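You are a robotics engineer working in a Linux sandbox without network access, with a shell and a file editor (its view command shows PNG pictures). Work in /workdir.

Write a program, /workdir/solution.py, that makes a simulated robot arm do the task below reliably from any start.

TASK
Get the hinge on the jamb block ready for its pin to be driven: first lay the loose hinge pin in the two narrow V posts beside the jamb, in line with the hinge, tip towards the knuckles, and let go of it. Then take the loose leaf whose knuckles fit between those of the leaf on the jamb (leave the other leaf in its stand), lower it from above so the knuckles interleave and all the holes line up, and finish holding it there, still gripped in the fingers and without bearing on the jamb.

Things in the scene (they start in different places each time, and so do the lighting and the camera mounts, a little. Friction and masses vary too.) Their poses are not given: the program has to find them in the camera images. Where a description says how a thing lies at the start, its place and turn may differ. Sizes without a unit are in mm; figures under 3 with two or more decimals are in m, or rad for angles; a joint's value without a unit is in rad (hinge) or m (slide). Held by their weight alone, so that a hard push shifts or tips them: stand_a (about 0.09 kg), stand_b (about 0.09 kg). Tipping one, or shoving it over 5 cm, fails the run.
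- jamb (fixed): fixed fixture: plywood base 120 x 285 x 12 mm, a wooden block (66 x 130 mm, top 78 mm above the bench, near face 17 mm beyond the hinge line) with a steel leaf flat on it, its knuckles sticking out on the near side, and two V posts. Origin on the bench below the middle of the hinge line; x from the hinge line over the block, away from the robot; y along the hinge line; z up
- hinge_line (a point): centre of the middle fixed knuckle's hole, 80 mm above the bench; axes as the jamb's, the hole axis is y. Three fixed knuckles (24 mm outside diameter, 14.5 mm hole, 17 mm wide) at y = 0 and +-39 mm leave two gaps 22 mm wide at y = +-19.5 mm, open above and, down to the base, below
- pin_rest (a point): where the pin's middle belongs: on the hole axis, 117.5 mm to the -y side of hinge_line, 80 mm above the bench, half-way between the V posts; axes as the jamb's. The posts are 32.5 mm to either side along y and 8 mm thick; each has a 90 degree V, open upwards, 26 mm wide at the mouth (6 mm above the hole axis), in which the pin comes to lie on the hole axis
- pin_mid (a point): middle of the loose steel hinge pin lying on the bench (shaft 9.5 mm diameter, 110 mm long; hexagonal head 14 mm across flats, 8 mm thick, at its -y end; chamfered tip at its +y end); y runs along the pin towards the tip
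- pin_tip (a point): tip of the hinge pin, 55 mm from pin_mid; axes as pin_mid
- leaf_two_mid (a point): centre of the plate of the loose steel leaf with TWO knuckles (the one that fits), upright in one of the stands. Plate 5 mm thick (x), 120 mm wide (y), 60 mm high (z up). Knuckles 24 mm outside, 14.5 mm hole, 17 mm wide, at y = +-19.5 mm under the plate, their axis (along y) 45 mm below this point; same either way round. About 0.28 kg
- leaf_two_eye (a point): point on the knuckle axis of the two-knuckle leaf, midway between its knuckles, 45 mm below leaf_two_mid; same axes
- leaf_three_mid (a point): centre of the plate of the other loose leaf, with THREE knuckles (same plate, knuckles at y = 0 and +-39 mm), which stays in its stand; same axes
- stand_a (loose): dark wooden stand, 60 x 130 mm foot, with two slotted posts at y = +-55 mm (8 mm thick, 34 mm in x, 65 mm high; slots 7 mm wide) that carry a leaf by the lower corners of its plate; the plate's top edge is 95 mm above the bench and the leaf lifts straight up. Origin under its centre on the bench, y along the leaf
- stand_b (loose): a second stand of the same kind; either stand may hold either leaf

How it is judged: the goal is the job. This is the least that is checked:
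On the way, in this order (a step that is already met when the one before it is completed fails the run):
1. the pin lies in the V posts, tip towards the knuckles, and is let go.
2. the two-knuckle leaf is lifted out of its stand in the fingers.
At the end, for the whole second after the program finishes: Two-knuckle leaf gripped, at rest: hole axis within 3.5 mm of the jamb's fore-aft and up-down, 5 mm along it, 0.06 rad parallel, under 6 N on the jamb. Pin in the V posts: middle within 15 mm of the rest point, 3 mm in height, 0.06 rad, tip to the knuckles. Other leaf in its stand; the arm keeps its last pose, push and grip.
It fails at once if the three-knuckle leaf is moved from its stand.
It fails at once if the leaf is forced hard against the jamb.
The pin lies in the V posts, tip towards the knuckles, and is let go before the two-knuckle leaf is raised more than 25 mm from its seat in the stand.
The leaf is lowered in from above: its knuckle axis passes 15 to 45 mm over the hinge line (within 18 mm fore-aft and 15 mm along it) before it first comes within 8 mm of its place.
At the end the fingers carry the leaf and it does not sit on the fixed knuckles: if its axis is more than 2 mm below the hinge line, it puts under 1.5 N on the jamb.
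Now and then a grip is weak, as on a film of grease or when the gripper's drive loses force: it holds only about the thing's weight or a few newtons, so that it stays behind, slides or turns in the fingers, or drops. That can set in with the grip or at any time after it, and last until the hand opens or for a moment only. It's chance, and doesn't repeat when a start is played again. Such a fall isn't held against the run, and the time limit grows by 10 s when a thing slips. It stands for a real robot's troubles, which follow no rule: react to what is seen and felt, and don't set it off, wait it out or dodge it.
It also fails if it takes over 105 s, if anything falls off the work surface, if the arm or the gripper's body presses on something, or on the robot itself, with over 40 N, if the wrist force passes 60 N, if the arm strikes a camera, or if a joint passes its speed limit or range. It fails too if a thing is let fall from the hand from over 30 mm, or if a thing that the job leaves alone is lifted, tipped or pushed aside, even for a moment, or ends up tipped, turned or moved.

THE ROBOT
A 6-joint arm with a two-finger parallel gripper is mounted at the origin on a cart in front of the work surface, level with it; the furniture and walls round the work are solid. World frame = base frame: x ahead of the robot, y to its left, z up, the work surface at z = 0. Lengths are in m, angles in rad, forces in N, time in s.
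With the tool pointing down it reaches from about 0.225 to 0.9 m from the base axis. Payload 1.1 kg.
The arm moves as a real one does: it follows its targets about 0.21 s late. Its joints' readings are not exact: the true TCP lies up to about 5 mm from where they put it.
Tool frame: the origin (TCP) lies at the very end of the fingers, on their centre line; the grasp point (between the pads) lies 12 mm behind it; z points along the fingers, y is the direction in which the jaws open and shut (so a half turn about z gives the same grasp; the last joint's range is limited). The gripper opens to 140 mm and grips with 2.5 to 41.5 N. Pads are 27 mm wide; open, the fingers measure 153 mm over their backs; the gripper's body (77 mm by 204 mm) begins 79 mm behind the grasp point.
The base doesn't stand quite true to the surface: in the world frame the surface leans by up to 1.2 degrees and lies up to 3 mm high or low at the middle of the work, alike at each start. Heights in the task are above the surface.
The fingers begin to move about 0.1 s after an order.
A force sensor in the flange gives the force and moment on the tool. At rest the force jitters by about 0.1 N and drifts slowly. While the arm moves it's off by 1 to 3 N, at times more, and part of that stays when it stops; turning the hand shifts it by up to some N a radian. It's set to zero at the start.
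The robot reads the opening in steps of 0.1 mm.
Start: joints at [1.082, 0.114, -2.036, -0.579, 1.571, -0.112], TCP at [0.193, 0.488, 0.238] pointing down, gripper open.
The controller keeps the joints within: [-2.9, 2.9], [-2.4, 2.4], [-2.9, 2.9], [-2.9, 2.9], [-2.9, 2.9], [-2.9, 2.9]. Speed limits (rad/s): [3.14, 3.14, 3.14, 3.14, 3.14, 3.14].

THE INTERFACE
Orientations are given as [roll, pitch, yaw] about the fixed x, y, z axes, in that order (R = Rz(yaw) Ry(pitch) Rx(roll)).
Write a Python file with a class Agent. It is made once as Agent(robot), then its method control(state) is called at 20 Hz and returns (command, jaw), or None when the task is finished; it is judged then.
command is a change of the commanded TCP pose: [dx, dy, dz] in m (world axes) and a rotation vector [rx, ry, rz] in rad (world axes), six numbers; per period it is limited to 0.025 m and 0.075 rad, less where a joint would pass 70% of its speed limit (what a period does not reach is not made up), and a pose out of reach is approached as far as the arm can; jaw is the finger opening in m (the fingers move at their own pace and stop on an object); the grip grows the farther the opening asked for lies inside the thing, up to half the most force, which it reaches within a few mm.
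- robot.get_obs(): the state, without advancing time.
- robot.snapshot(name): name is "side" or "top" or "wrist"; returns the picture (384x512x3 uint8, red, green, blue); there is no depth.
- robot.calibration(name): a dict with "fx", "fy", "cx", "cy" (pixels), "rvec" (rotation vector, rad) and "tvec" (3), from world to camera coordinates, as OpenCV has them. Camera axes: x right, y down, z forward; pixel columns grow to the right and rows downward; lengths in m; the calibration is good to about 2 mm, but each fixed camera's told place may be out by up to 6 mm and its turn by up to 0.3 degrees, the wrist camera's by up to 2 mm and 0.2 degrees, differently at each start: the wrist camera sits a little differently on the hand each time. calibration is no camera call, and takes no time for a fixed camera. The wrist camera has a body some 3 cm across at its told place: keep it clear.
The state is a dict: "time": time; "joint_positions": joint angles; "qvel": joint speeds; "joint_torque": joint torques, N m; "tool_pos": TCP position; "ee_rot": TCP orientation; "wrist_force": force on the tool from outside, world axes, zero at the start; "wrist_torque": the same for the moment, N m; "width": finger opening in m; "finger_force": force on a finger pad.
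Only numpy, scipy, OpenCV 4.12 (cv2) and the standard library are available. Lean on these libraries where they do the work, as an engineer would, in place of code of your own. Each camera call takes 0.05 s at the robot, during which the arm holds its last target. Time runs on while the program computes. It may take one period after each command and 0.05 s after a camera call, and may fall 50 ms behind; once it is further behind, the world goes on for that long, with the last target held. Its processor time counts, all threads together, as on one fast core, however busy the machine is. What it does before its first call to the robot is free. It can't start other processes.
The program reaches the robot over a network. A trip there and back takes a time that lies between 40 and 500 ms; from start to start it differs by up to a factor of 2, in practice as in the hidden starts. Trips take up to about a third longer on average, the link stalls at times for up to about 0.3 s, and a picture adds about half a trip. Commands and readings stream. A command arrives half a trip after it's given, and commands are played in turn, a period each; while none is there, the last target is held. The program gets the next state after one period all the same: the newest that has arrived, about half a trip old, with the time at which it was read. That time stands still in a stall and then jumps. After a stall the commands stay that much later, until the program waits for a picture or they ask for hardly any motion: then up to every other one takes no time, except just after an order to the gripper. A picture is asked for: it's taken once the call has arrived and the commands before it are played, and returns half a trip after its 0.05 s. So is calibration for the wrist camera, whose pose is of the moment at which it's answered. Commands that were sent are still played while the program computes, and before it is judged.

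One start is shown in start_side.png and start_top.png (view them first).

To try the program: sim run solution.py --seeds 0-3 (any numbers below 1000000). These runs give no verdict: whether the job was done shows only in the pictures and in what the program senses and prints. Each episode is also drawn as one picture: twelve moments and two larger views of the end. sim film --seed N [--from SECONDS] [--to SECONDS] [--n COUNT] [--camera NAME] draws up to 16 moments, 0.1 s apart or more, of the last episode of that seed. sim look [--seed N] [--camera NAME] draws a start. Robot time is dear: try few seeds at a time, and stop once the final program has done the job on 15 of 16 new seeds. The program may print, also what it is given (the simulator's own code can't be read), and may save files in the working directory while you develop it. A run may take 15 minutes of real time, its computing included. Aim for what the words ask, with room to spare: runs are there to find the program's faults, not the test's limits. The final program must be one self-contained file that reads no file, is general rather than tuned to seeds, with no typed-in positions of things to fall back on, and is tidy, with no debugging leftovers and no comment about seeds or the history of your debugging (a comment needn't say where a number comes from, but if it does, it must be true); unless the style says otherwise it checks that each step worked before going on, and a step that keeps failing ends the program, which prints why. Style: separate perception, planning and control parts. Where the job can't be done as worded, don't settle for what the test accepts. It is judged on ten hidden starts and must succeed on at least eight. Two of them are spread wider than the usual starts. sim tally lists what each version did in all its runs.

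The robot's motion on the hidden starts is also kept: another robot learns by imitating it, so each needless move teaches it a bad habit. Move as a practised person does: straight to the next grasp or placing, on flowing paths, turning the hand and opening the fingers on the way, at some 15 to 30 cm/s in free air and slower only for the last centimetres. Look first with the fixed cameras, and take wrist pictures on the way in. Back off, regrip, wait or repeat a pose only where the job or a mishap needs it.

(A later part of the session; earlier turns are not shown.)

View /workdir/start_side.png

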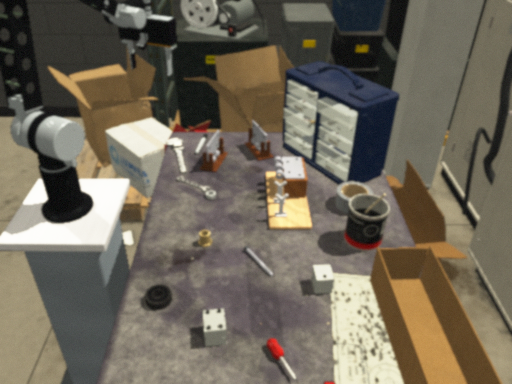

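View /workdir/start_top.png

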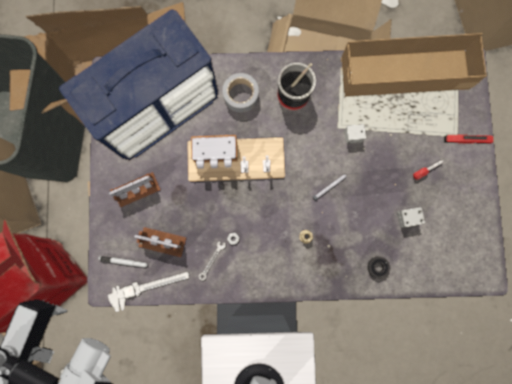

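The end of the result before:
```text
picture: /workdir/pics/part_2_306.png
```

```bash
cd /workdir; python3 - <<'E'
def sub(f,a,b):
    f='src/'+f;s=open(f).read();assert a in s,(f,a);open(f,'w').write(s.replace(a,b))
s=open('src/5_plan.py').read();a=s.index('def transfer');b=s.index('def first_clear')
open('src/5_plan.py','w').write(s[:a]+'''def transfer(start, goal, tall_things, height=CRUISE_HEIGHT):
    """Legs that rise to a safe height, cross over and ease down on the goal.

    Where the straight way passes too near something tall, it bows towards the base just enough."""
    if norm(goal[:2, 3] - start[:2, 3]) < 0.03:
        return [(at_height(start, goal[2, 3]), BRISK), (goal, BRISK)]
    up, over = waypoint(at_height(start, height)), waypoint(at_height(raised(goal, 5 * MM), height))

    def gap_of(poses):
        return clearance(OPEN_HAND, poses, tall_things)

    def legs(bow):
        via = tightest.copy()
        via[:2] *= 1 - bow / norm(via[:2])
        near = over + (via - over) * min(0.5, 0.025 / norm(over[:3] - via[:3]))
        crossing = [(up, BRISK), (via, FAST), (near, FAST), (over, BRISK)]
        return [(pose_at(point), speed) for point, speed in crossing] + approach(goal, 5 * MM)

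    tightest = min(np.linspace(up, over, 11)[1:-1], key=lambda point: gap_of([pose_at(point)]))
    way, gap = first_clear([legs(bow) for bow in (0, 0.02, 0.04, 0.06, 0.09, 0.13)],
                           min(0.025, gap_of([start, goal]) - 2 * MM),
                           lambda legs: gap_of(smooth_path(start, legs)[::2]))
    if gap < 2 * MM:
        raise Mishap("there is no clear way past the cabinet")
    return way


'''+s[b:])
sub('5_plan.py','or else the one with the widest gap."""','or else the one with the widest gap; and that gap."""')
sub('5_plan.py',"    return options[np.argmax(gaps)]","    return options[np.argmax(gaps)], max(gaps)")
sub('5_plan.py',"lambda over: clearance(OPEN_HAND, [over], [jamb]))","lambda over: clearance(OPEN_HAND, [over], [jamb]))[0]")
sub('5_plan.py',"    grasp = first_clear(grasps","    grasp, gap = first_clear(grasps")
sub('5_plan.py',"    if clearance(NARROW_HAND, [grasp], [jamb]) < -1 * MM:","    if gap < -1 * MM:")
sub('5_plan.py',"    grip = first_clear(grips, 0.016, gap_of)\n    if gap_of(grip) < 0.004:","    grip, gap = first_clear(grips, 0.018, gap_of)\n    if gap < 0.004:")
sub('5_plan.py',"def choose_leaf_grip(leaf_pose, tall_things, low_things):","def choose_leaf_grip(leaf_pose, other_leaf, jamb, tall_things):")
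sub('5_plan.py','''        hand, poses = hand_model(grip.opening, BODY_AND_CAMERA), [leaf_pose @ grip.pose]
        return min(clearance(hand, poses, tall_things), clearance(hand, poses, low_things) + 0.008)''','''        hand, grasp = hand_model(grip.opening, BODY_AND_CAMERA), leaf_pose @ grip.pose
        return min(clearance(hand, [grasp, raised(grasp, LOOK_HEIGHT), leaf_place(jamb) @ grip.pose], tall_things),
                   clearance(hand, [grasp], [jamb, other_leaf]) + 0.01)''')
sub('5_plan.py',"def shoulder_angle","def pose_at(point):\n    return from_euler(point[:3], point[3:])\n\n\ndef shoulder_angle")
sub('5_plan.py',"[from_euler(point[:3], point[3:]) for point in path.T]","[pose_at(point) for point in path.T]")
sub('6_ctl.py',"from_euler(*np.split(last + share * (waypoint(pose) - last), 2))","pose_at(last + share * (waypoint(pose) - last))")
sub('6_ctl.py',"choose_leaf_grip(leaf_two, self.tall_things, [self.jamb, Body(LEAF_THREE, leaf_three)])","choose_leaf_grip(leaf_two, Body(LEAF_THREE, leaf_three), self.jamb, self.tall_things)")
s=open('t16.py').read().replace("choose_leaf_grip(L,C,[J,Body(LEAF_THREE,S[1]@LEAF_SEAT)])","choose_leaf_grip(L,Body(LEAF_THREE,S[1]@LEAF_SEAT),J,C)");open('t16.py','w').write(s)
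s=open('wrap.py').read().replace("lambda r,L,t,l:","lambda r,L,o,j,t:");open('wrap.py','w').write(s)
E
python3 t16.py
```

View /workdir/pics/part_2_306.png

```text
[[163.   180.    28.65   5.     2.78  18.52   4.89  79.21  61.    64.     0.07]
 [ 79.   180.    28.65   5.     6.72  21.76   6.73  38.84  55.    58.     0.06]
 [ 10.   180.    11.46   5.    11.25  20.43   9.55  81.69  62.    65.     0.09]
 [133.   180.    20.05   5.    11.44  20.74  13.72  61.35  56.    59.     0.06]
 [101.   180.    20.05   5.    13.3   24.61  11.46  33.35  62.    65.     0.07]
 [ 22.   180.    20.05   5.    11.95  19.84  13.38  65.94  61.    63.     0.07]
 [306.   180.    20.05   5.    12.41  25.63  12.98 115.37  54.    58.     0.08]
 [156.   180.   -20.05 120.    20.52  15.24  15.51  78.45  46.    50.     0.04]
 [ 44.   180.    34.38   5.    15.6   25.45  22.17 101.16  47.    52.     0.05]
 [118.   180.    11.46   5.    15.82  18.9   15.62  70.62  49.    54.     0.06]
 [165.   180.   -20.05 120.    20.55  15.67  16.38 124.17  50.    54.     0.06]
 [155.   180.   -20.05 120.    22.2   16.77  17.98 137.81  48.    52.     0.04]
 [ 66.   180.    28.65   5.    17.05  20.39  18.11  37.65  64.    66.     0.07]
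 [141.   180.    20.05   5.    17.17  20.18  18.03  71.15  51.    54.     0.02]
 [ 55.   180.   -20.05   5.    18.2   20.4   17.2   79.88  56.    58.     0.02]
 [ 31.   180.   -34.38   5.    19.17  19.17  17.49  90.14  51.    54.     0.02]
 [154.   180.   -20.05   5.    18.23  18.68  17.64  76.91  45.    49.     0.02]
 [ 23.   180.   -11.46   5.    21.5   21.5   17.77 109.42  43.    51.     0.04]
 [158.   180.     0.     5.    18.12  18.04  18.03 101.82  44.    47.     0.05]
 [ 50.   180.   -37.24   5.    19.01  19.01  18.06  82.97  41.    47.     0.01]
 [142.   180.    20.05   5.    18.14  19.33  19.34  89.32  55.    58.     0.04]
 [ 89.   180.   -28.65   5.    20.23  20.23  18.15 105.95  47.    50.     0.03]]
[[ 90.   180.     0.     5.    45.49  46.33  45.22  93.83  47.    51.     0.02]
 [306.   180.    34.38 120.   141.76 161.93 129.62 213.09  64.    66.     0.09]]
[11.71 11.47 11.88 10.9  13.07 12.23 13.55 12.4 ] [[637.76 366.66]
 [815.52  84.39]
 [953.55 171.31]
 [775.79 453.58]] [558.62 402.27   2.16   0.66   0.14   8.17]
```

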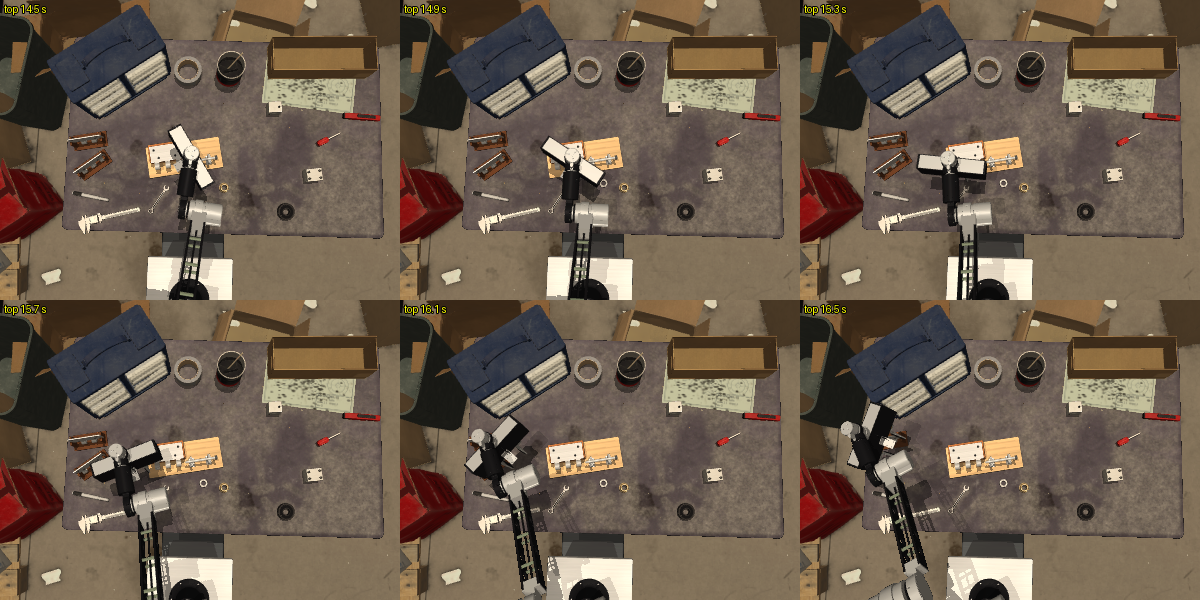

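```bash
cd /workdir; python3 - <<'E'
s=open('src/5_plan.py').read();a=s.index('def transfer');b=s.index('def first_clear')
open('src/5_plan.py','w').write(s[:a]+'''def transfer(start, goal, tall_things, height=CRUISE_HEIGHT):
    """Legs that rise to a safe height, cross over and ease down on the goal.

    Where the straight way passes too near something tall, it bows towards the base and does not turn the hand there."""
    if norm(goal[:2, 3] - start[:2, 3]) < 0.03:
        return [(at_height(start, goal[2, 3]), BRISK), (goal, BRISK)]
    up, over = waypoint(at_height(start, height)), waypoint(at_height(raised(goal, 5 * MM), height))
    aside = np.cross(over[:3] - up[:3], (0, 0, 1))
    aside *= -np.copysign(1, aside @ up[:3]) / norm(aside)

    def gap_of(poses):
        return clearance(OPEN_HAND, poses, tall_things)

    def legs(share, bow):
        via = up + share * (over - up)
        if bow:
            via = np.r_[via[:3] + bow * aside, (over if share > 0.5 else up)[3:]]
        near = over + (via - over) * min(0.5, 0.025 / norm(over[:3] - via[:3]))
        crossing = [(up, BRISK), (via, FAST), (near, FAST), (over, BRISK)]
        return [(pose_at(point), speed) for point, speed in crossing] + approach(goal, 5 * MM)

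    tightest = min(np.arange(0.05, 1, 0.1), key=lambda share: gap_of([pose_at(up + share * (over - up))]))
    way, gap = first_clear([legs(0.5, 0)] + [legs(tightest, bow) for bow in (0.01, 0.025, 0.045, 0.07, 0.1)],
                           min(0.025, gap_of([start, goal]) - 2 * MM),
                           lambda legs: gap_of(smooth_path(start, legs)[::2]))
    if gap < 2 * MM:
        raise Mishap("there is no clear way past the cabinet")
    return way


'''+s[b:])
E
cat > t17.py <<'E'
exec(open('t16.py').read().split("if __name__")[0])
rng=np.random.default_rng(0);W=float(sys.argv[1])
jit=lambda:frame((*rng.uniform(-W,W,2),0),(0,0,rng.uniform(-W,W)*5))
for s in sorted(SC):
    J,S,P,C,fp=scene(s);S=[x@jit() for x in S];J=J.at(J.pose@jit());L=S[0]@LEAF_SEAT
    if C[0].gap(Body(STAND,S[0]))<.01 or J.gap(Body(STAND,S[0]))<.01 or norm(S[0][:2,3]-S[1][:2,3])<.09 or C[0].gap(J)<.01: continue
    try: g=choose_leaf_grip(L,Body(LEAF_THREE,S[1]@LEAF_SEAT),J,C)
    except Mishap: print(s,'no room',show(L),C[0].gap(Body(STAND,S[0])));continue
    H=hand_model(max(g.opening,.06),BODY_AND_CAMERA);cl=lambda st,legs:clearance(H,smooth_path(st,legs),C)*1e3
    over=raised(L@g.pose,LOOK_HEIGHT);t=time.process_time()
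    try:
      A=[J.pose@PIN_REST@PIN_GRIP,J.pose@PIN_REST@PIN_GRIP@HALF_TURN];l1=[transfer(a,over,C) for a in A];o2=hand_for(leaf_place(J,.062)@frame((-.03,0,0)),inv(g.pose));l2=lift_off(L@g.pose)+transfer(L@g.pose,o2,C,o2[2,3]+.016);t=time.process_time()-t
      l0=[cl(P.pose@x,transfer(P.pose@x,raised(J.pose@PIN_REST@x,.04),C)) for x in (PIN_GRIP,PIN_GRIP@HALF_TURN)]
    except Mishap as e: print(s,e);continue
    fin=hand_for(leaf_place(J),inv(g.pose))
    rows.append((s,show(g.pose)[4],g.width*1e3,min(l0),cl(A[0],l1[0]),cl(A[1],l1[1]),cl(over,approach(L@g.pose)),cl(L@g.pose,l2),cl(o2,approach(fin)),len(smooth_path(A[0],l1[0])),len(smooth_path(A[1],l1[1])),len(smooth_path(L@g.pose,l2)),t))
rows=np.array(rows);print(len(rows));print(rows[np.argsort(rows[:,3:9].min(1))[:12]].round(1));print(np.percentile(rows,[50,100],axis=0));print(rows[rows[:,0]==306])
E
python3 t17.py 0; python3 t17.py 0.04
```

```text
161
[[163.   28.6   5.  154.3   8.9  11.5  18.5  14.8  79.2  61.   82.   64.    0.1]
 [ 79.   28.6   5.  153.5  15.4  10.   21.8  14.2  38.8  56.   89.   58.    0.1]
 [ 22.   20.1   5.  141.6  18.6  12.7  19.8  15.8  65.9  62.   86.   63.    0.1]
 [101.   20.1   5.  117.6  13.7  14.6  24.6  16.5  33.4  61.   88.   64.    0.1]
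 [ 10.   11.5   5.  163.8  13.8  14.1  20.4  16.7  81.7  62.   88.   65.    0.2]
 [156.  -20.1 120.  121.   20.5  20.5  15.2  15.5  78.4  47.   57.   50.    0.1]
 [165.  -20.1 120.  150.7  20.5  20.5  15.7  16.4 124.2  51.   51.   54.    0. ]
 [133.   20.1   5.  136.2  16.4  16.1  20.7  20.7  61.4  55.   88.   59.    0.1]
 [118.   11.5   5.  150.   17.9  16.4  18.9  16.9  70.6  50.   82.   52.    0.1]
 [155.  -20.1 120.  144.8  22.2  22.2  16.8  18.  137.8  49.   49.   52.    0. ]
 [ 66.   28.6   5.  126.3  17.   17.1  20.4  18.2  37.6  62.   86.   65.    0.1]
 [ 55.  -20.1   5.  136.8  18.2  17.6  20.4  17.2  79.9  56.   74.   58.    0. ]]
[[ 90.     0.     5.   151.56  45.41  44.7   46.33  45.22  93.83  47.    71.    51.     0.02]
 [306.    34.38 120.   246.46 141.76 130.13 161.93 129.62 213.09  63.    89.    65.     0.16]]
[[306.    20.05   5.   176.22  23.    23.52  25.63  22.88 115.37  56.    82.    62.     0.11]]
143
[[ 50.  -20.1 120.   70.   13.3  13.3   4.7   4.8  96.8  53.   46.   49.    0. ]
 [101.   20.1   5.  154.5   8.5   9.9  23.8   5.   51.6  63.   90.   65.    0.1]
 [ 10.   28.6   5.  148.9  10.6   5.2  19.2  10.4  40.3  60.   87.   62.    0.1]
 [113.  -20.1 120.  152.7  15.8  15.8  10.6  10.6 114.4  52.   52.   55.    0.1]
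 [163.   11.5   5.  113.8  11.4  12.6  21.8  13.3  80.1  61.   75.   64.    0.1]
 [133.   37.2   5.  150.5  21.1  15.9  24.2  12.8  33.1  57.   88.   58.    0.1]
 [156.  -20.1 120.  165.   17.5  17.5  13.6  13.6 100.1  47.   60.   50.    0. ]
 [306.   37.2   5.  204.9  15.   14.7  15.6  14.2 139.8  56.   81.   58.    0.1]
 [ 27.   11.5   5.  118.8  18.7  14.7  18.7  17.   45.1  51.   87.   53.    0.1]
 [ 37.  -37.2   5.  118.6  15.5  15.5  15.5  15.5 116.1  48.   70.   53.    0. ]
 [142.   11.5   5.  123.2  16.5  16.2  18.5  17.8  96.3  59.   77.   62.    0.1]
 [ 74.   37.2   5.  149.6  19.9  17.1  26.5  25.4  73.9  60.   88.   61.    0.1]]
[[ 89.     0.     5.   155.27  38.53  37.77  45.9   39.48  99.    49.    72.    52.     0.02]
 [306.    37.24 120.   283.53 146.36 137.5  175.75 137.14 199.36  63.    90.    65.     0.14]]
[[306.    37.24   5.   204.86  14.99  14.74  15.57  14.16 139.84  56.    81.    58.     0.11]]
```

```bash
cd /workdir; cat src/*.py > solution.py; awk 'length>120{print FILENAME":"FNR": "length}' src/*.py; sim run solution.py --seeds 306,163 | grep -v drawn; python3 ends.py 306 163
```

View /workdir/a.png

```text
seed 306: ran (29.17 s, 1.58 s of it while the program computed)
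  peaks (forces smoothed over 0.04 s; joint_speed as a share of its limit): {'wrist_N': 4.99, 'joint_speed': 0.48}
  printed:
    Done: the pin lies in the posts and the leaf is held at the hinge, off by -0.1 mm fore-aft, 0.9 mm along it and 0.7 mm in height.
seed 163: ran (32.65 s, 1.16 s of it while the program computed)
  peaks (forces smoothed over 0.04 s; joint_speed as a share of its limit): {'wrist_N': 4.23, 'joint_speed': 0.48}
  printed:
    Trouble with the leaf: it slipped out of the fingers.
    Done: the pin lies in the posts and the leaf is held at the hinge, off by -0.5 mm fore-aft, 0.3 mm along it and 0.2 mm in height.
2 run
```

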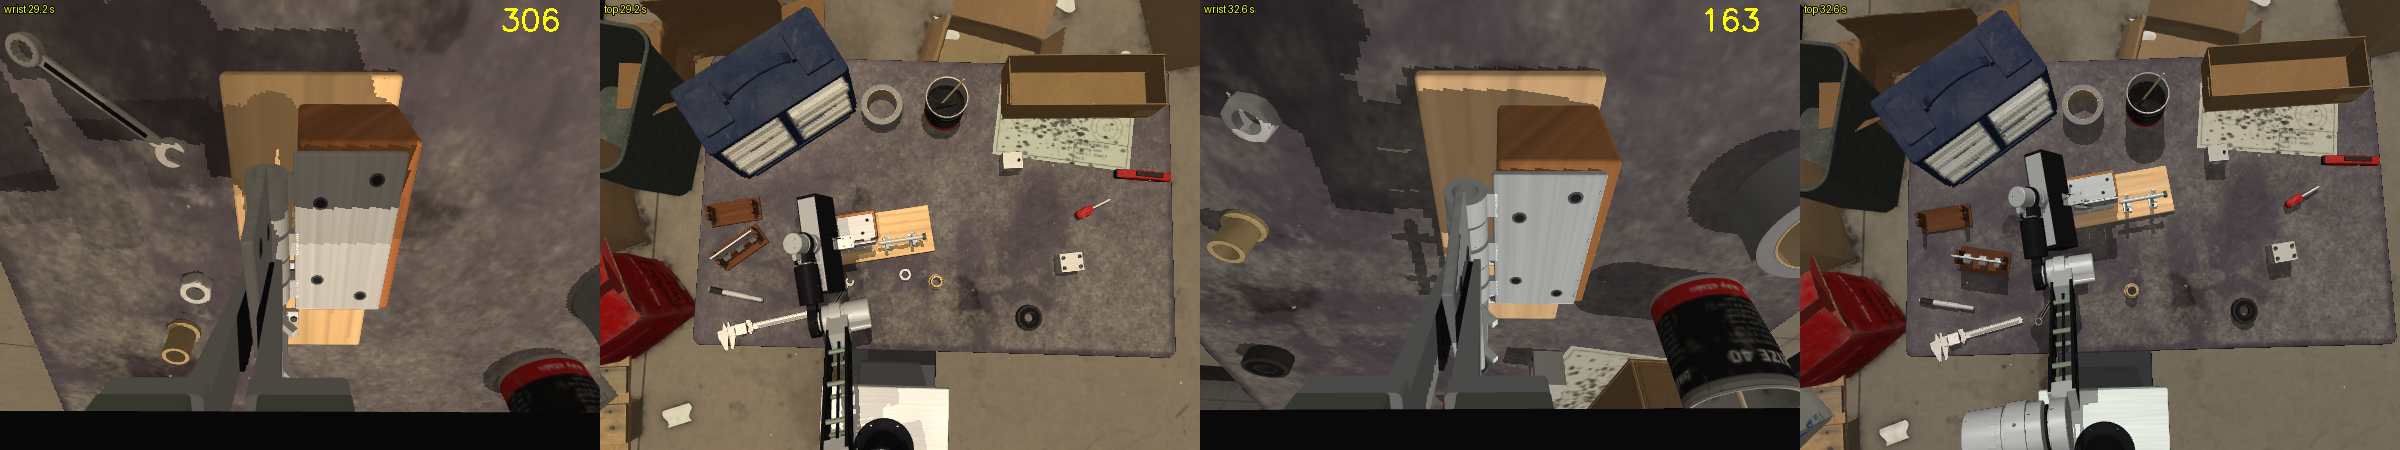

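```bash
cd /workdir; sim run solution.py --seeds 410-413 | grep -v drawn; python3 ends.py 410 411 412 413; sim tally | tail -1
```

View /workdir/a.png

```text
seed 410: ran (27.59 s, 1.23 s of it while the program computed)
  peaks (forces smoothed over 0.04 s; joint_speed as a share of its limit): {'wrist_N': 4.31, 'joint_speed': 0.39}
  printed:
    Done: the pin lies in the posts and the leaf is held at the hinge, off by -0.1 mm fore-aft, 0.2 mm along it and 0.8 mm in height.
seed 411: ran (28.7 s, 1.32 s of it while the program computed)
  peaks (forces smoothed over 0.04 s; joint_speed as a share of its limit): {'wrist_N': 5.66, 'joint_speed': 0.34}
  printed:
    Done: the pin lies in the posts and the leaf is held at the hinge, off by -0.1 mm fore-aft, -1.0 mm along it and 1.3 mm in height.
seed 412: ran (30.23 s, 1.36 s of it while the program computed)
  peaks (forces smoothed over 0.04 s; joint_speed as a share of its limit): {'wrist_N': 5.8, 'joint_speed': 0.33}
  printed:
    Done: the pin lies in the posts and the leaf is held at the hinge, off by -0.3 mm fore-aft, 0.5 mm along it and -0.5 mm in height.
seed 413: ran (27.25 s, 1.34 s of it while the program computed)
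  peaks (forces smoothed over 0.04 s; joint_speed as a share of its limit): {'wrist_N': 4.84, 'joint_speed': 0.24}
  printed:
    Done: the pin lies in the posts and the leaf is held at the hinge, off by -0.1 mm fore-aft, -0.3 mm along it and 1.6 mm in height.
4 run
version 15, solution.py as it stands: 6 runs, on seeds 163,306,410-413; peak wrist force 6 N, highest fall 1 mm, largest shift of a thing to be left alone 3 mm
```

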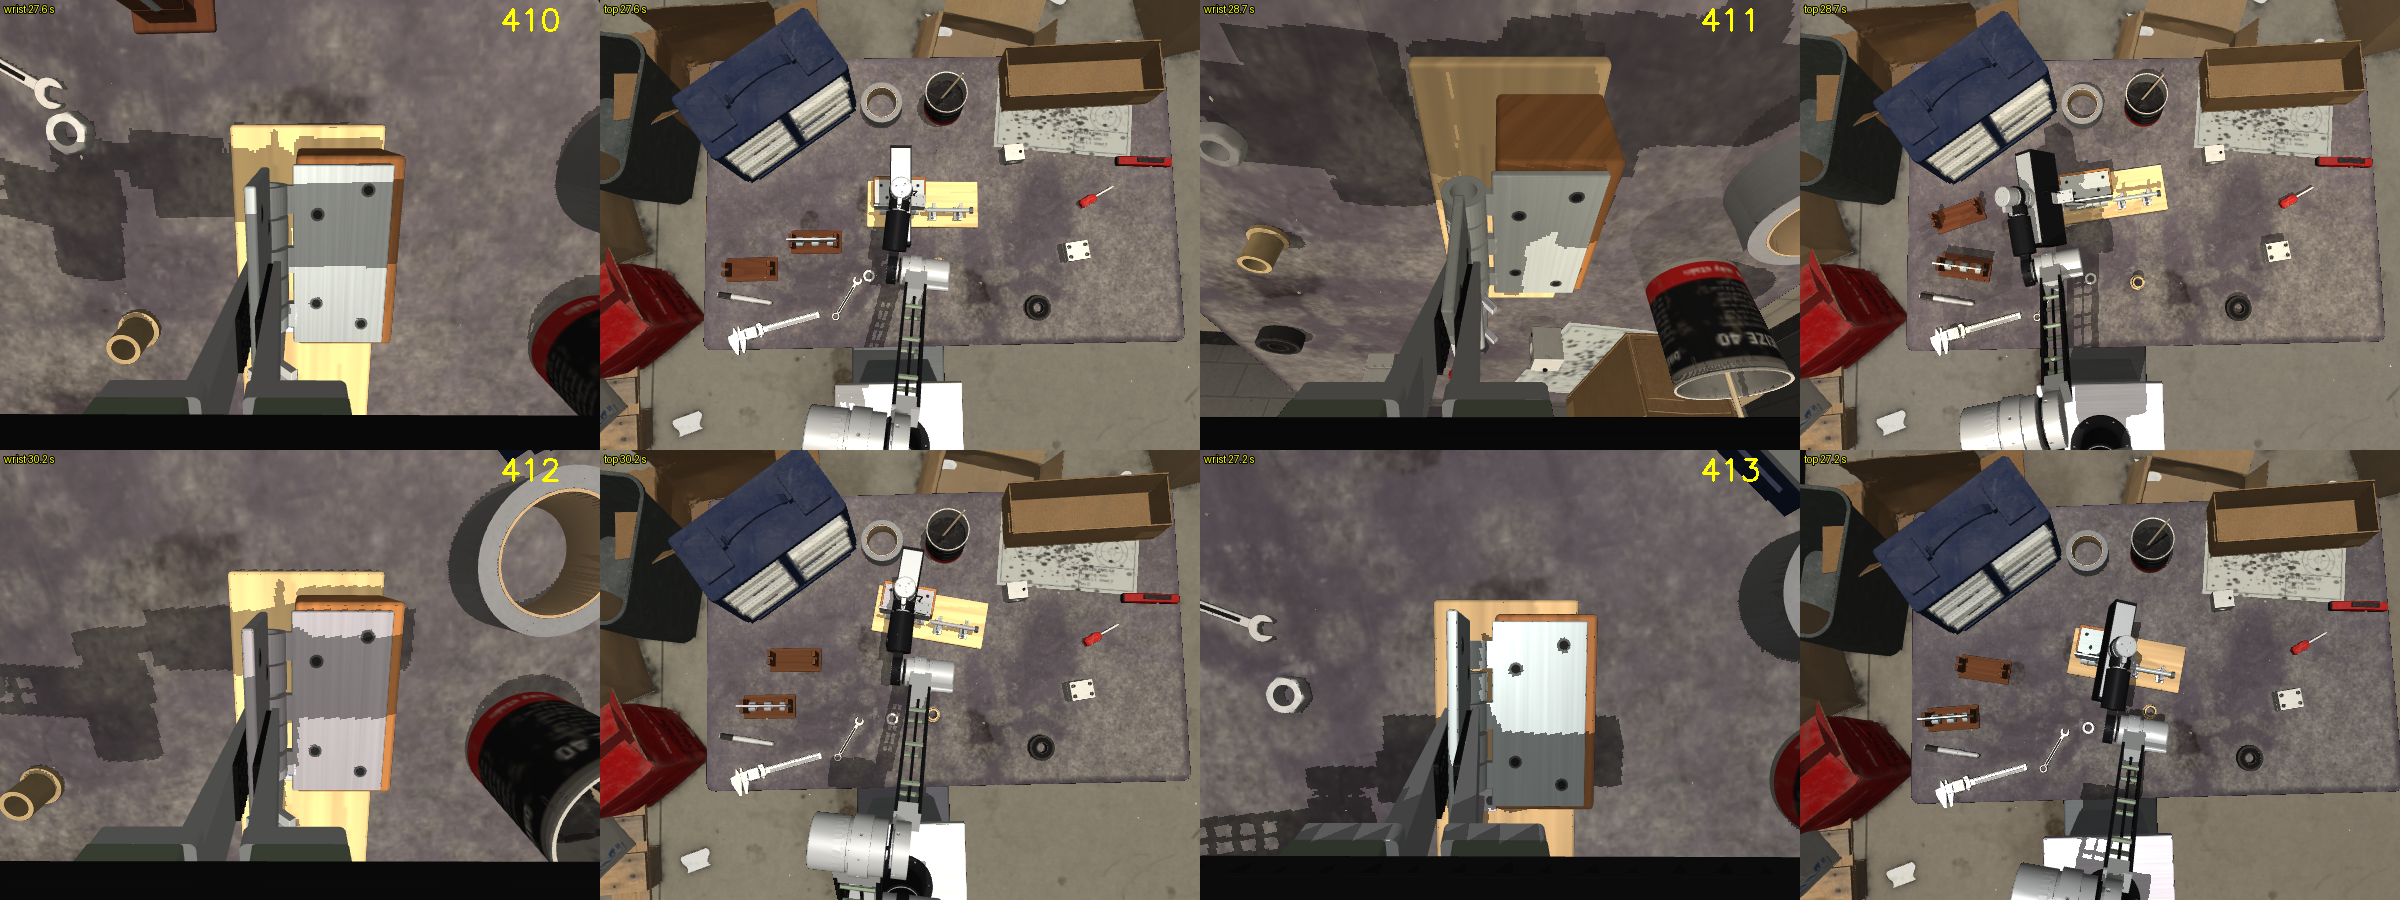

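```bash
cd /workdir; sim run solution.py --seeds 414-417 | grep -v drawn; python3 ends.py 414 415 416 417; sim tally | tail -1
```

View /workdir/a.png

```text
seed 414: ran (28.77 s, 1.19 s of it while the program computed)
  peaks (forces smoothed over 0.04 s; joint_speed as a share of its limit): {'wrist_N': 5.91, 'joint_speed': 0.44}
  printed:
    Done: the pin lies in the posts and the leaf is held at the hinge, off by -0.0 mm fore-aft, 0.1 mm along it and 0.0 mm in height.
seed 415: ran (26.09 s, 1.23 s of it while the program computed)
  peaks (forces smoothed over 0.04 s; joint_speed as a share of its limit): {'wrist_N': 5.64, 'joint_speed': 0.27}
  printed:
    Done: the pin lies in the posts and the leaf is held at the hinge, off by 0.3 mm fore-aft, 0.6 mm along it and 0.9 mm in height.
seed 416: ran (28.65 s, 1.27 s of it while the program computed)
  peaks (forces smoothed over 0.04 s; joint_speed as a share of its limit): {'wrist_N': 5.95, 'joint_speed': 0.28}
  printed:
    Done: the pin lies in the posts and the leaf is held at the hinge, off by -0.2 mm fore-aft, -0.1 mm along it and 0.6 mm in height.
seed 417: ran (28.63 s, 1.23 s of it while the program computed)
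  peaks (forces smoothed over 0.04 s; joint_speed as a share of its limit): {'wrist_N': 4.1, 'joint_speed': 0.29}
  printed:
    Done: the pin lies in the posts and the leaf is held at the hinge, off by -0.4 mm fore-aft, -0.2 mm along it and -0.4 mm in height.
4 run
version 15, solution.py as it stands: 10 runs, on seeds 163,306,410-417; peak wrist force 6 N, highest fall 1 mm, largest shift of a thing to be left alone 3 mm
```

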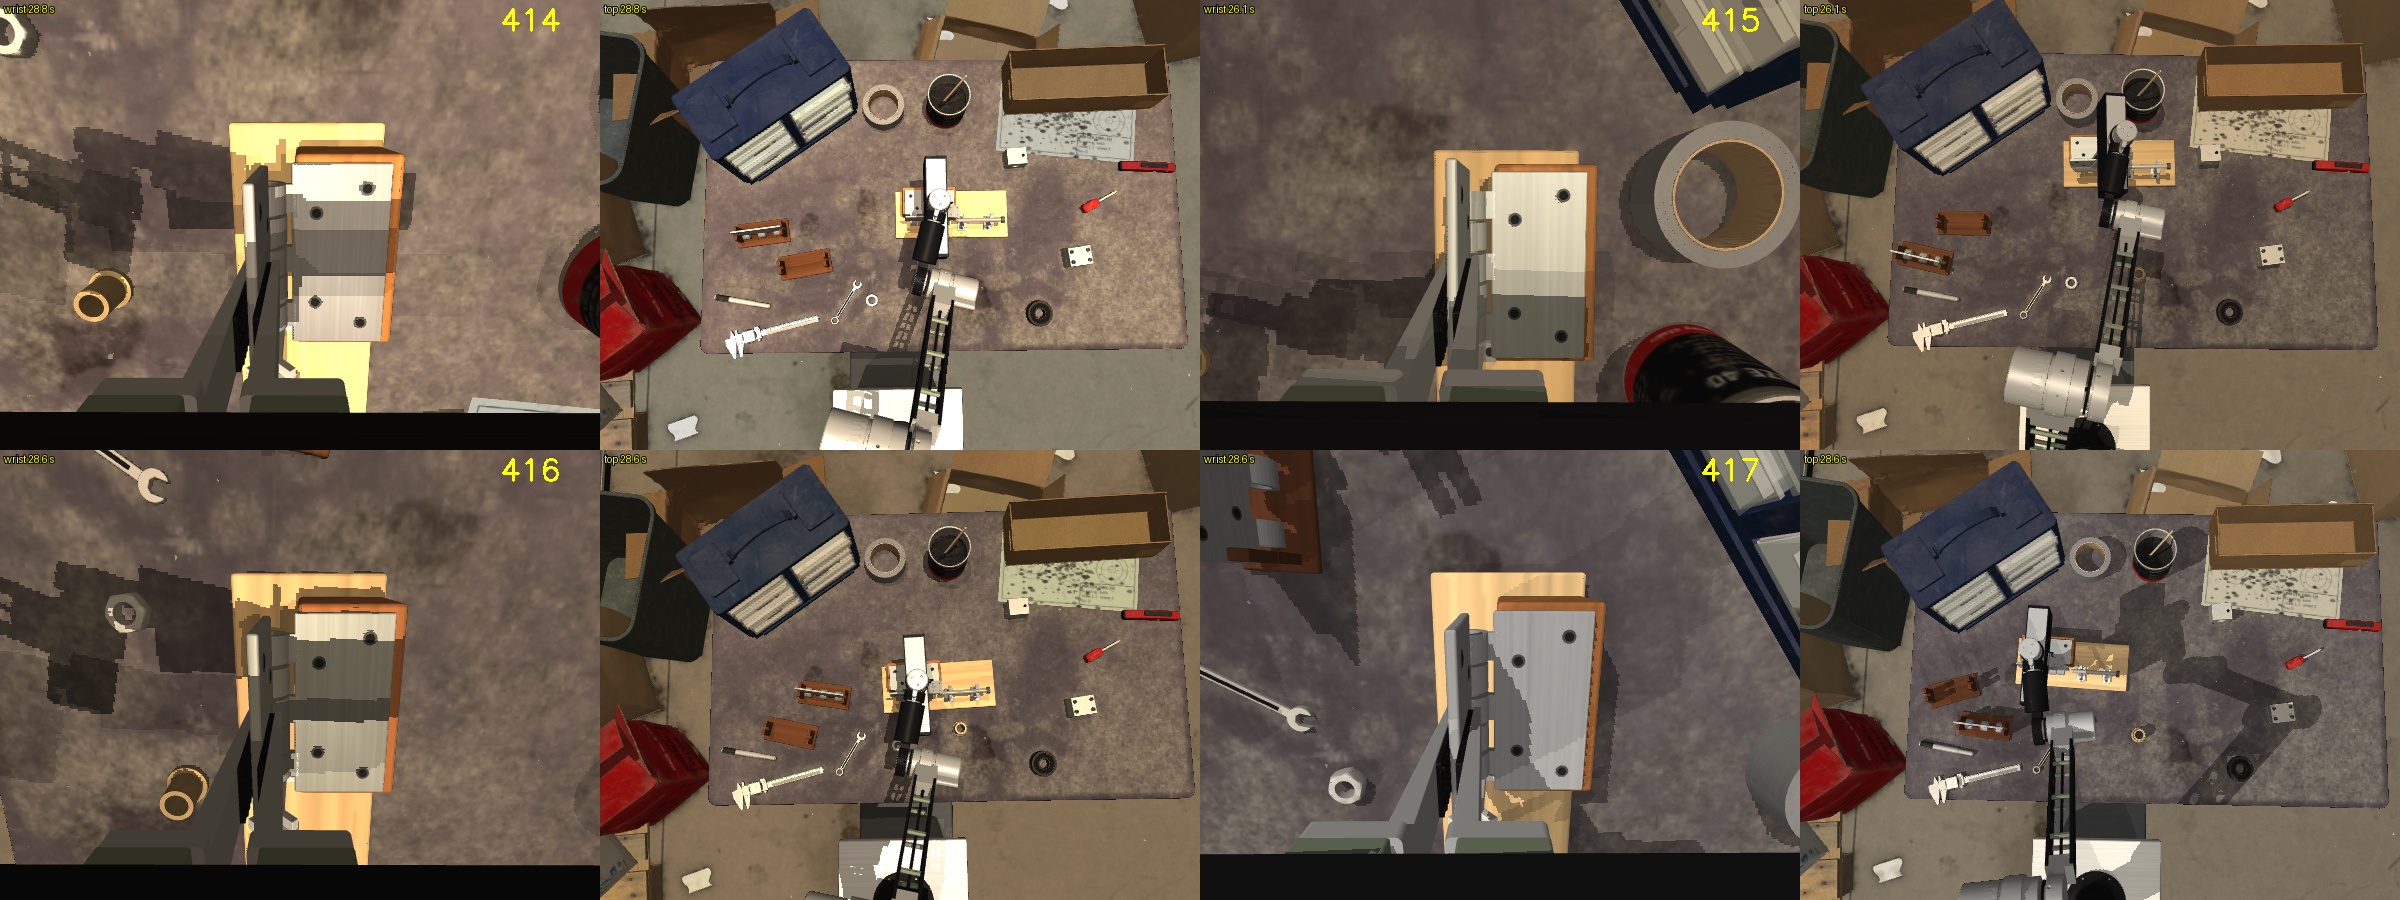

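```bash
cd /workdir; sim run solution.py --seeds 418-421 | grep -v drawn; python3 ends.py 418 419 420 421; sim tally | tail -1
```

View /workdir/a.png

```text
seed 418: ran (26.83 s, 1.23 s of it while the program computed)
  peaks (forces smoothed over 0.04 s; joint_speed as a share of its limit): {'wrist_N': 5.54, 'joint_speed': 0.49}
  printed:
    Done: the pin lies in the posts and the leaf is held at the hinge, off by -0.2 mm fore-aft, 0.3 mm along it and -0.4 mm in height.
seed 419: ran (26.37 s, 1.24 s of it while the program computed)
  peaks (forces smoothed over 0.04 s; joint_speed as a share of its limit): {'wrist_N': 4.35, 'joint_speed': 0.26}
  printed:
    Done: the pin lies in the posts and the leaf is held at the hinge, off by -0.0 mm fore-aft, 0.3 mm along it and 0.5 mm in height.
seed 420: ran (36.97 s, 2.02 s of it while the program computed)
  peaks (forces smoothed over 0.04 s; joint_speed as a share of its limit): {'wrist_N': 4.0, 'joint_speed': 0.38}
  printed:
    Trouble with the pin: it slipped out of the fingers.
    Done: the pin lies in the posts and the leaf is held at the hinge, off by -0.2 mm fore-aft, -0.0 mm along it and -0.1 mm in height.
seed 421: ran (28.63 s, 1.22 s of it while the program computed)
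  peaks (forces smoothed over 0.04 s; joint_speed as a share of its limit): {'wrist_N': 3.75, 'joint_speed': 0.38}
  printed:
    Done: the pin lies in the posts and the leaf is held at the hinge, off by 0.4 mm fore-aft, 0.2 mm along it and 0.6 mm in height.
4 run
version 15, solution.py as it stands: 14 runs, on seeds 163,306,410-421; peak wrist force 6 N, highest fall 4 mm, largest shift of a thing to be left alone 3 mm
```

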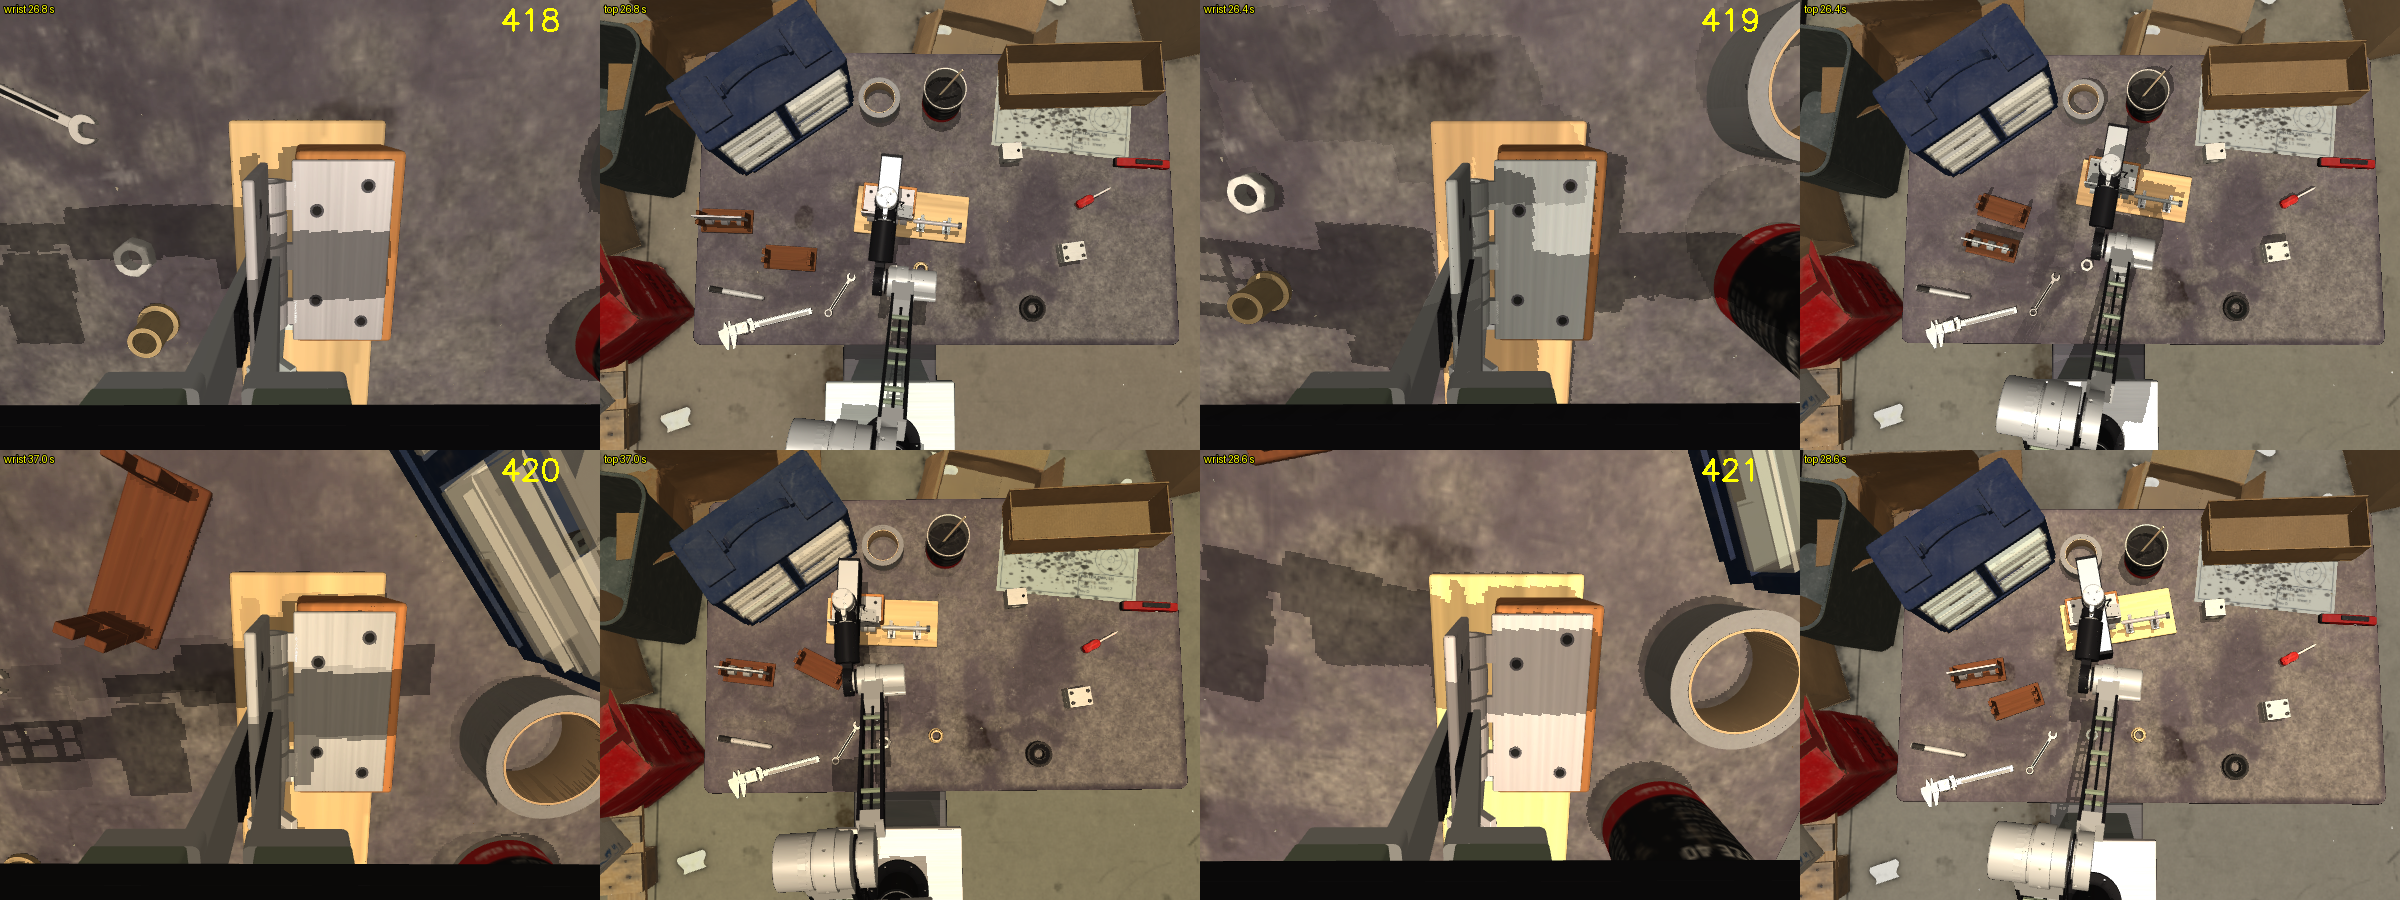

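```bash
cd /workdir; sim run solution.py --seeds 422-425 | grep -v drawn; python3 ends.py 422 423 424 425; sim tally | tail -4; grep -n -i -E "seed|debug|open\(['\"]|pickle|print" solution.py; wc -l solution.py
```

View /workdir/a.png

```text
seed 422: ran (25.12 s, 1.32 s of it while the program computed)
  peaks (forces smoothed over 0.04 s; joint_speed as a share of its limit): {'wrist_N': 5.77, 'joint_speed': 0.49}
  printed:
    Done: the pin lies in the posts and the leaf is held at the hinge, off by -0.7 mm fore-aft, -0.1 mm along it and -0.2 mm in height.
seed 423: ran (28.21 s, 1.3 s of it while the program computed)
  peaks (forces smoothed over 0.04 s; joint_speed as a share of its limit): {'wrist_N': 5.43, 'joint_speed': 0.45}
  printed:
    Done: the pin lies in the posts and the leaf is held at the hinge, off by 0.2 mm fore-aft, 0.3 mm along it and 0.3 mm in height.
seed 424: ran (27.09 s, 1.2 s of it while the program computed)
  peaks (forces smoothed over 0.04 s; joint_speed as a share of its limit): {'wrist_N': 4.78, 'joint_speed': 0.47}
  printed:
    Done: the pin lies in the posts and the leaf is held at the hinge, off by 0.5 mm fore-aft, 0.3 mm along it and -0.0 mm in height.
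seed 425: ran (29.87 s, 0.97 s of it while the program computed)
  peaks (forces smoothed over 0.04 s; joint_speed as a share of its limit): {'wrist_N': 4.52, 'joint_speed': 0.34}
  printed:
    Done: the pin lies in the posts and the leaf is held at the hinge, off by -0.6 mm fore-aft, 0.4 mm along it and 0.2 mm in height.
4 run
version 12, devrun.py: 1 runs, on seeds 205; peak wrist force 4 N, highest fall 8 mm, largest shift of a thing to be left alone 2 mm
version 13, devrun.py: 1 runs, on seeds 203; peak wrist force 6 N, highest fall 0 mm, largest shift of a thing to be left alone 2 mm
version 14, solution.py: 8 runs, on seeds 300-307; peak wrist force 42 N, highest fall 1 mm, largest shift of a thing to be left alone 2 mm
version 15, solution.py as it stands: 18 runs, on seeds 163,306,410-425; peak wrist force 6 N, highest fall 4 mm, largest shift of a thing to be left alone 3 mm
476:    footprint = cv2.boxPoints(cv2.minAreaRect(np.float32(top[:, :2] / MM)))
477:    corners = np.array([(x, y, z) for x, y in footprint for z in (0, CABINET_HEIGHT / MM)], float)
955:                print(f"Trouble with the {name}: {mishap}.")
1133:            print(f"Done: the pin lies in the posts and the leaf is held at the hinge, off by {x:.1f} mm fore-aft, "
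1136:            print(f"Stopped: {mishap}.")
1140 solution.py
```

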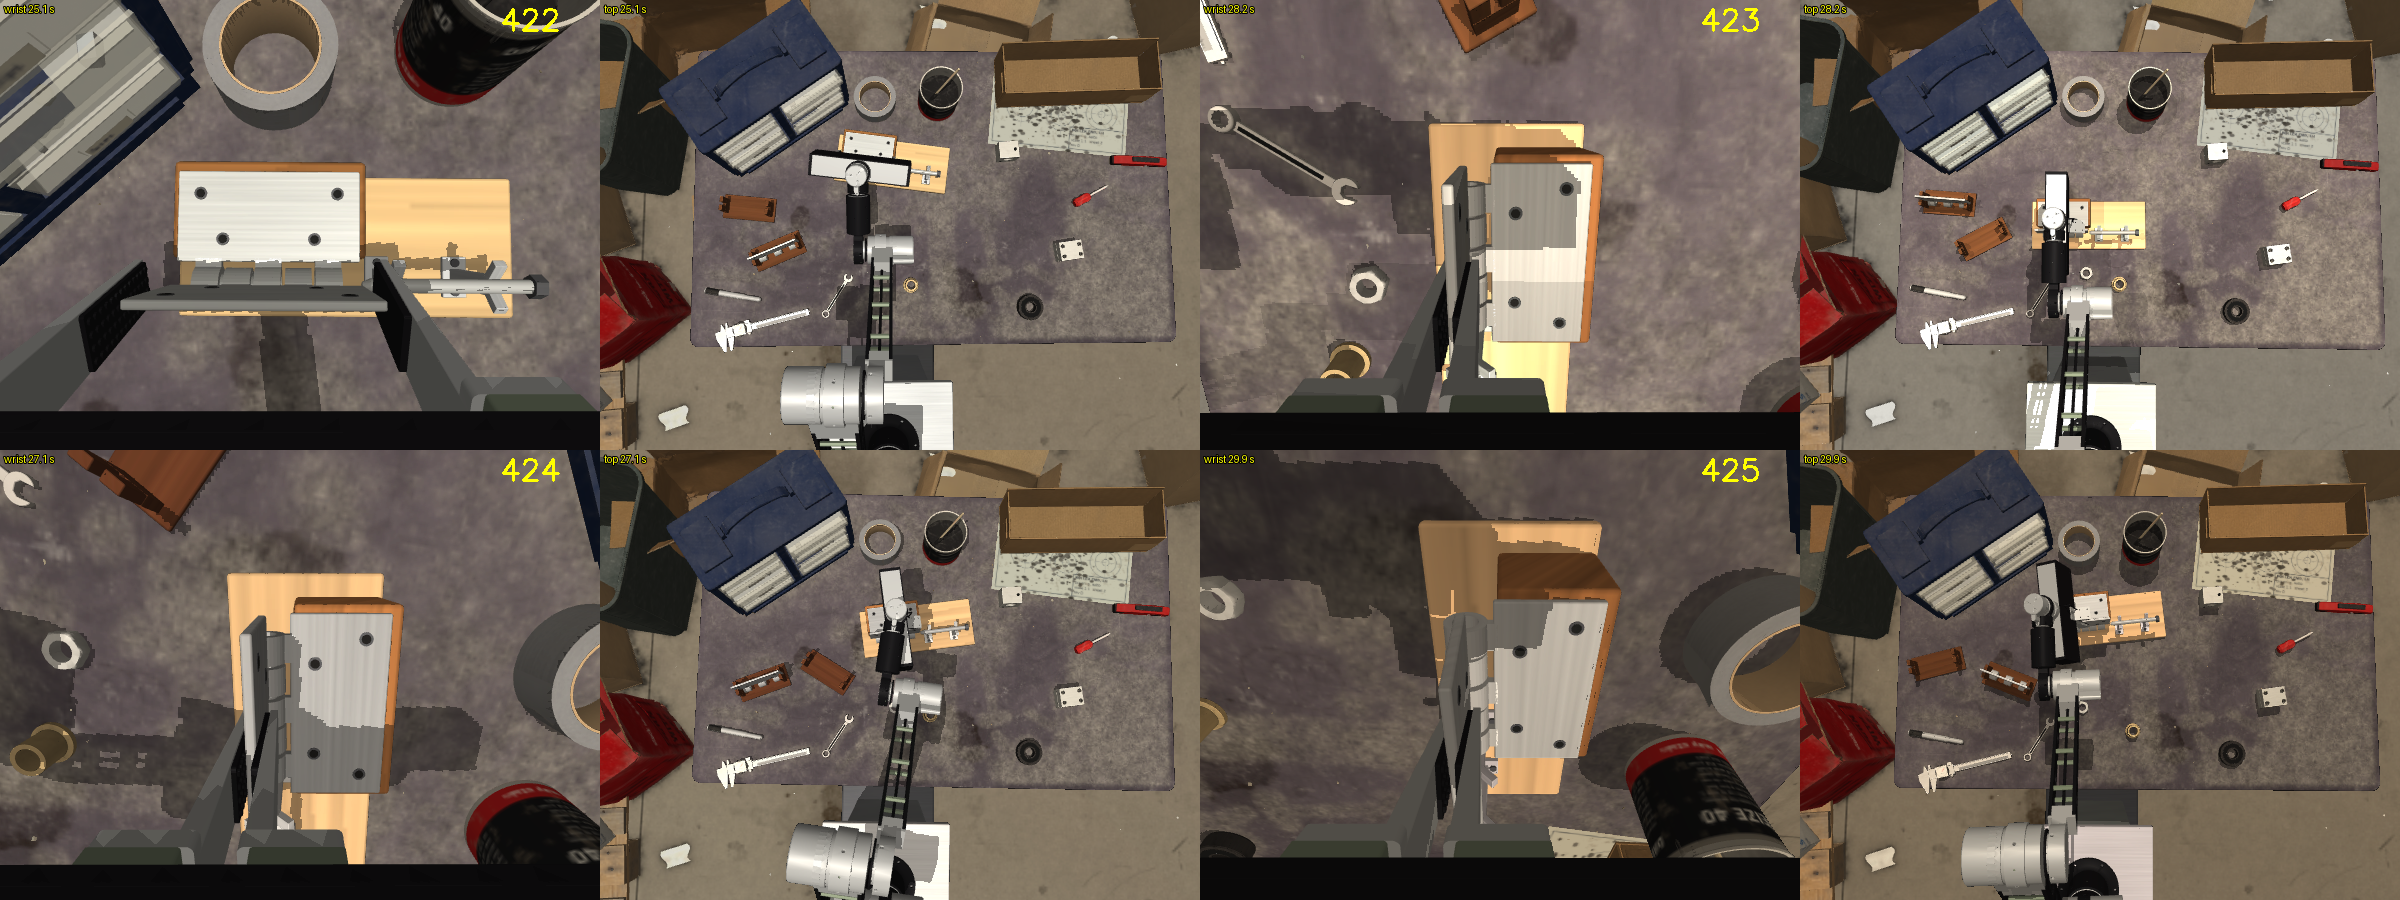

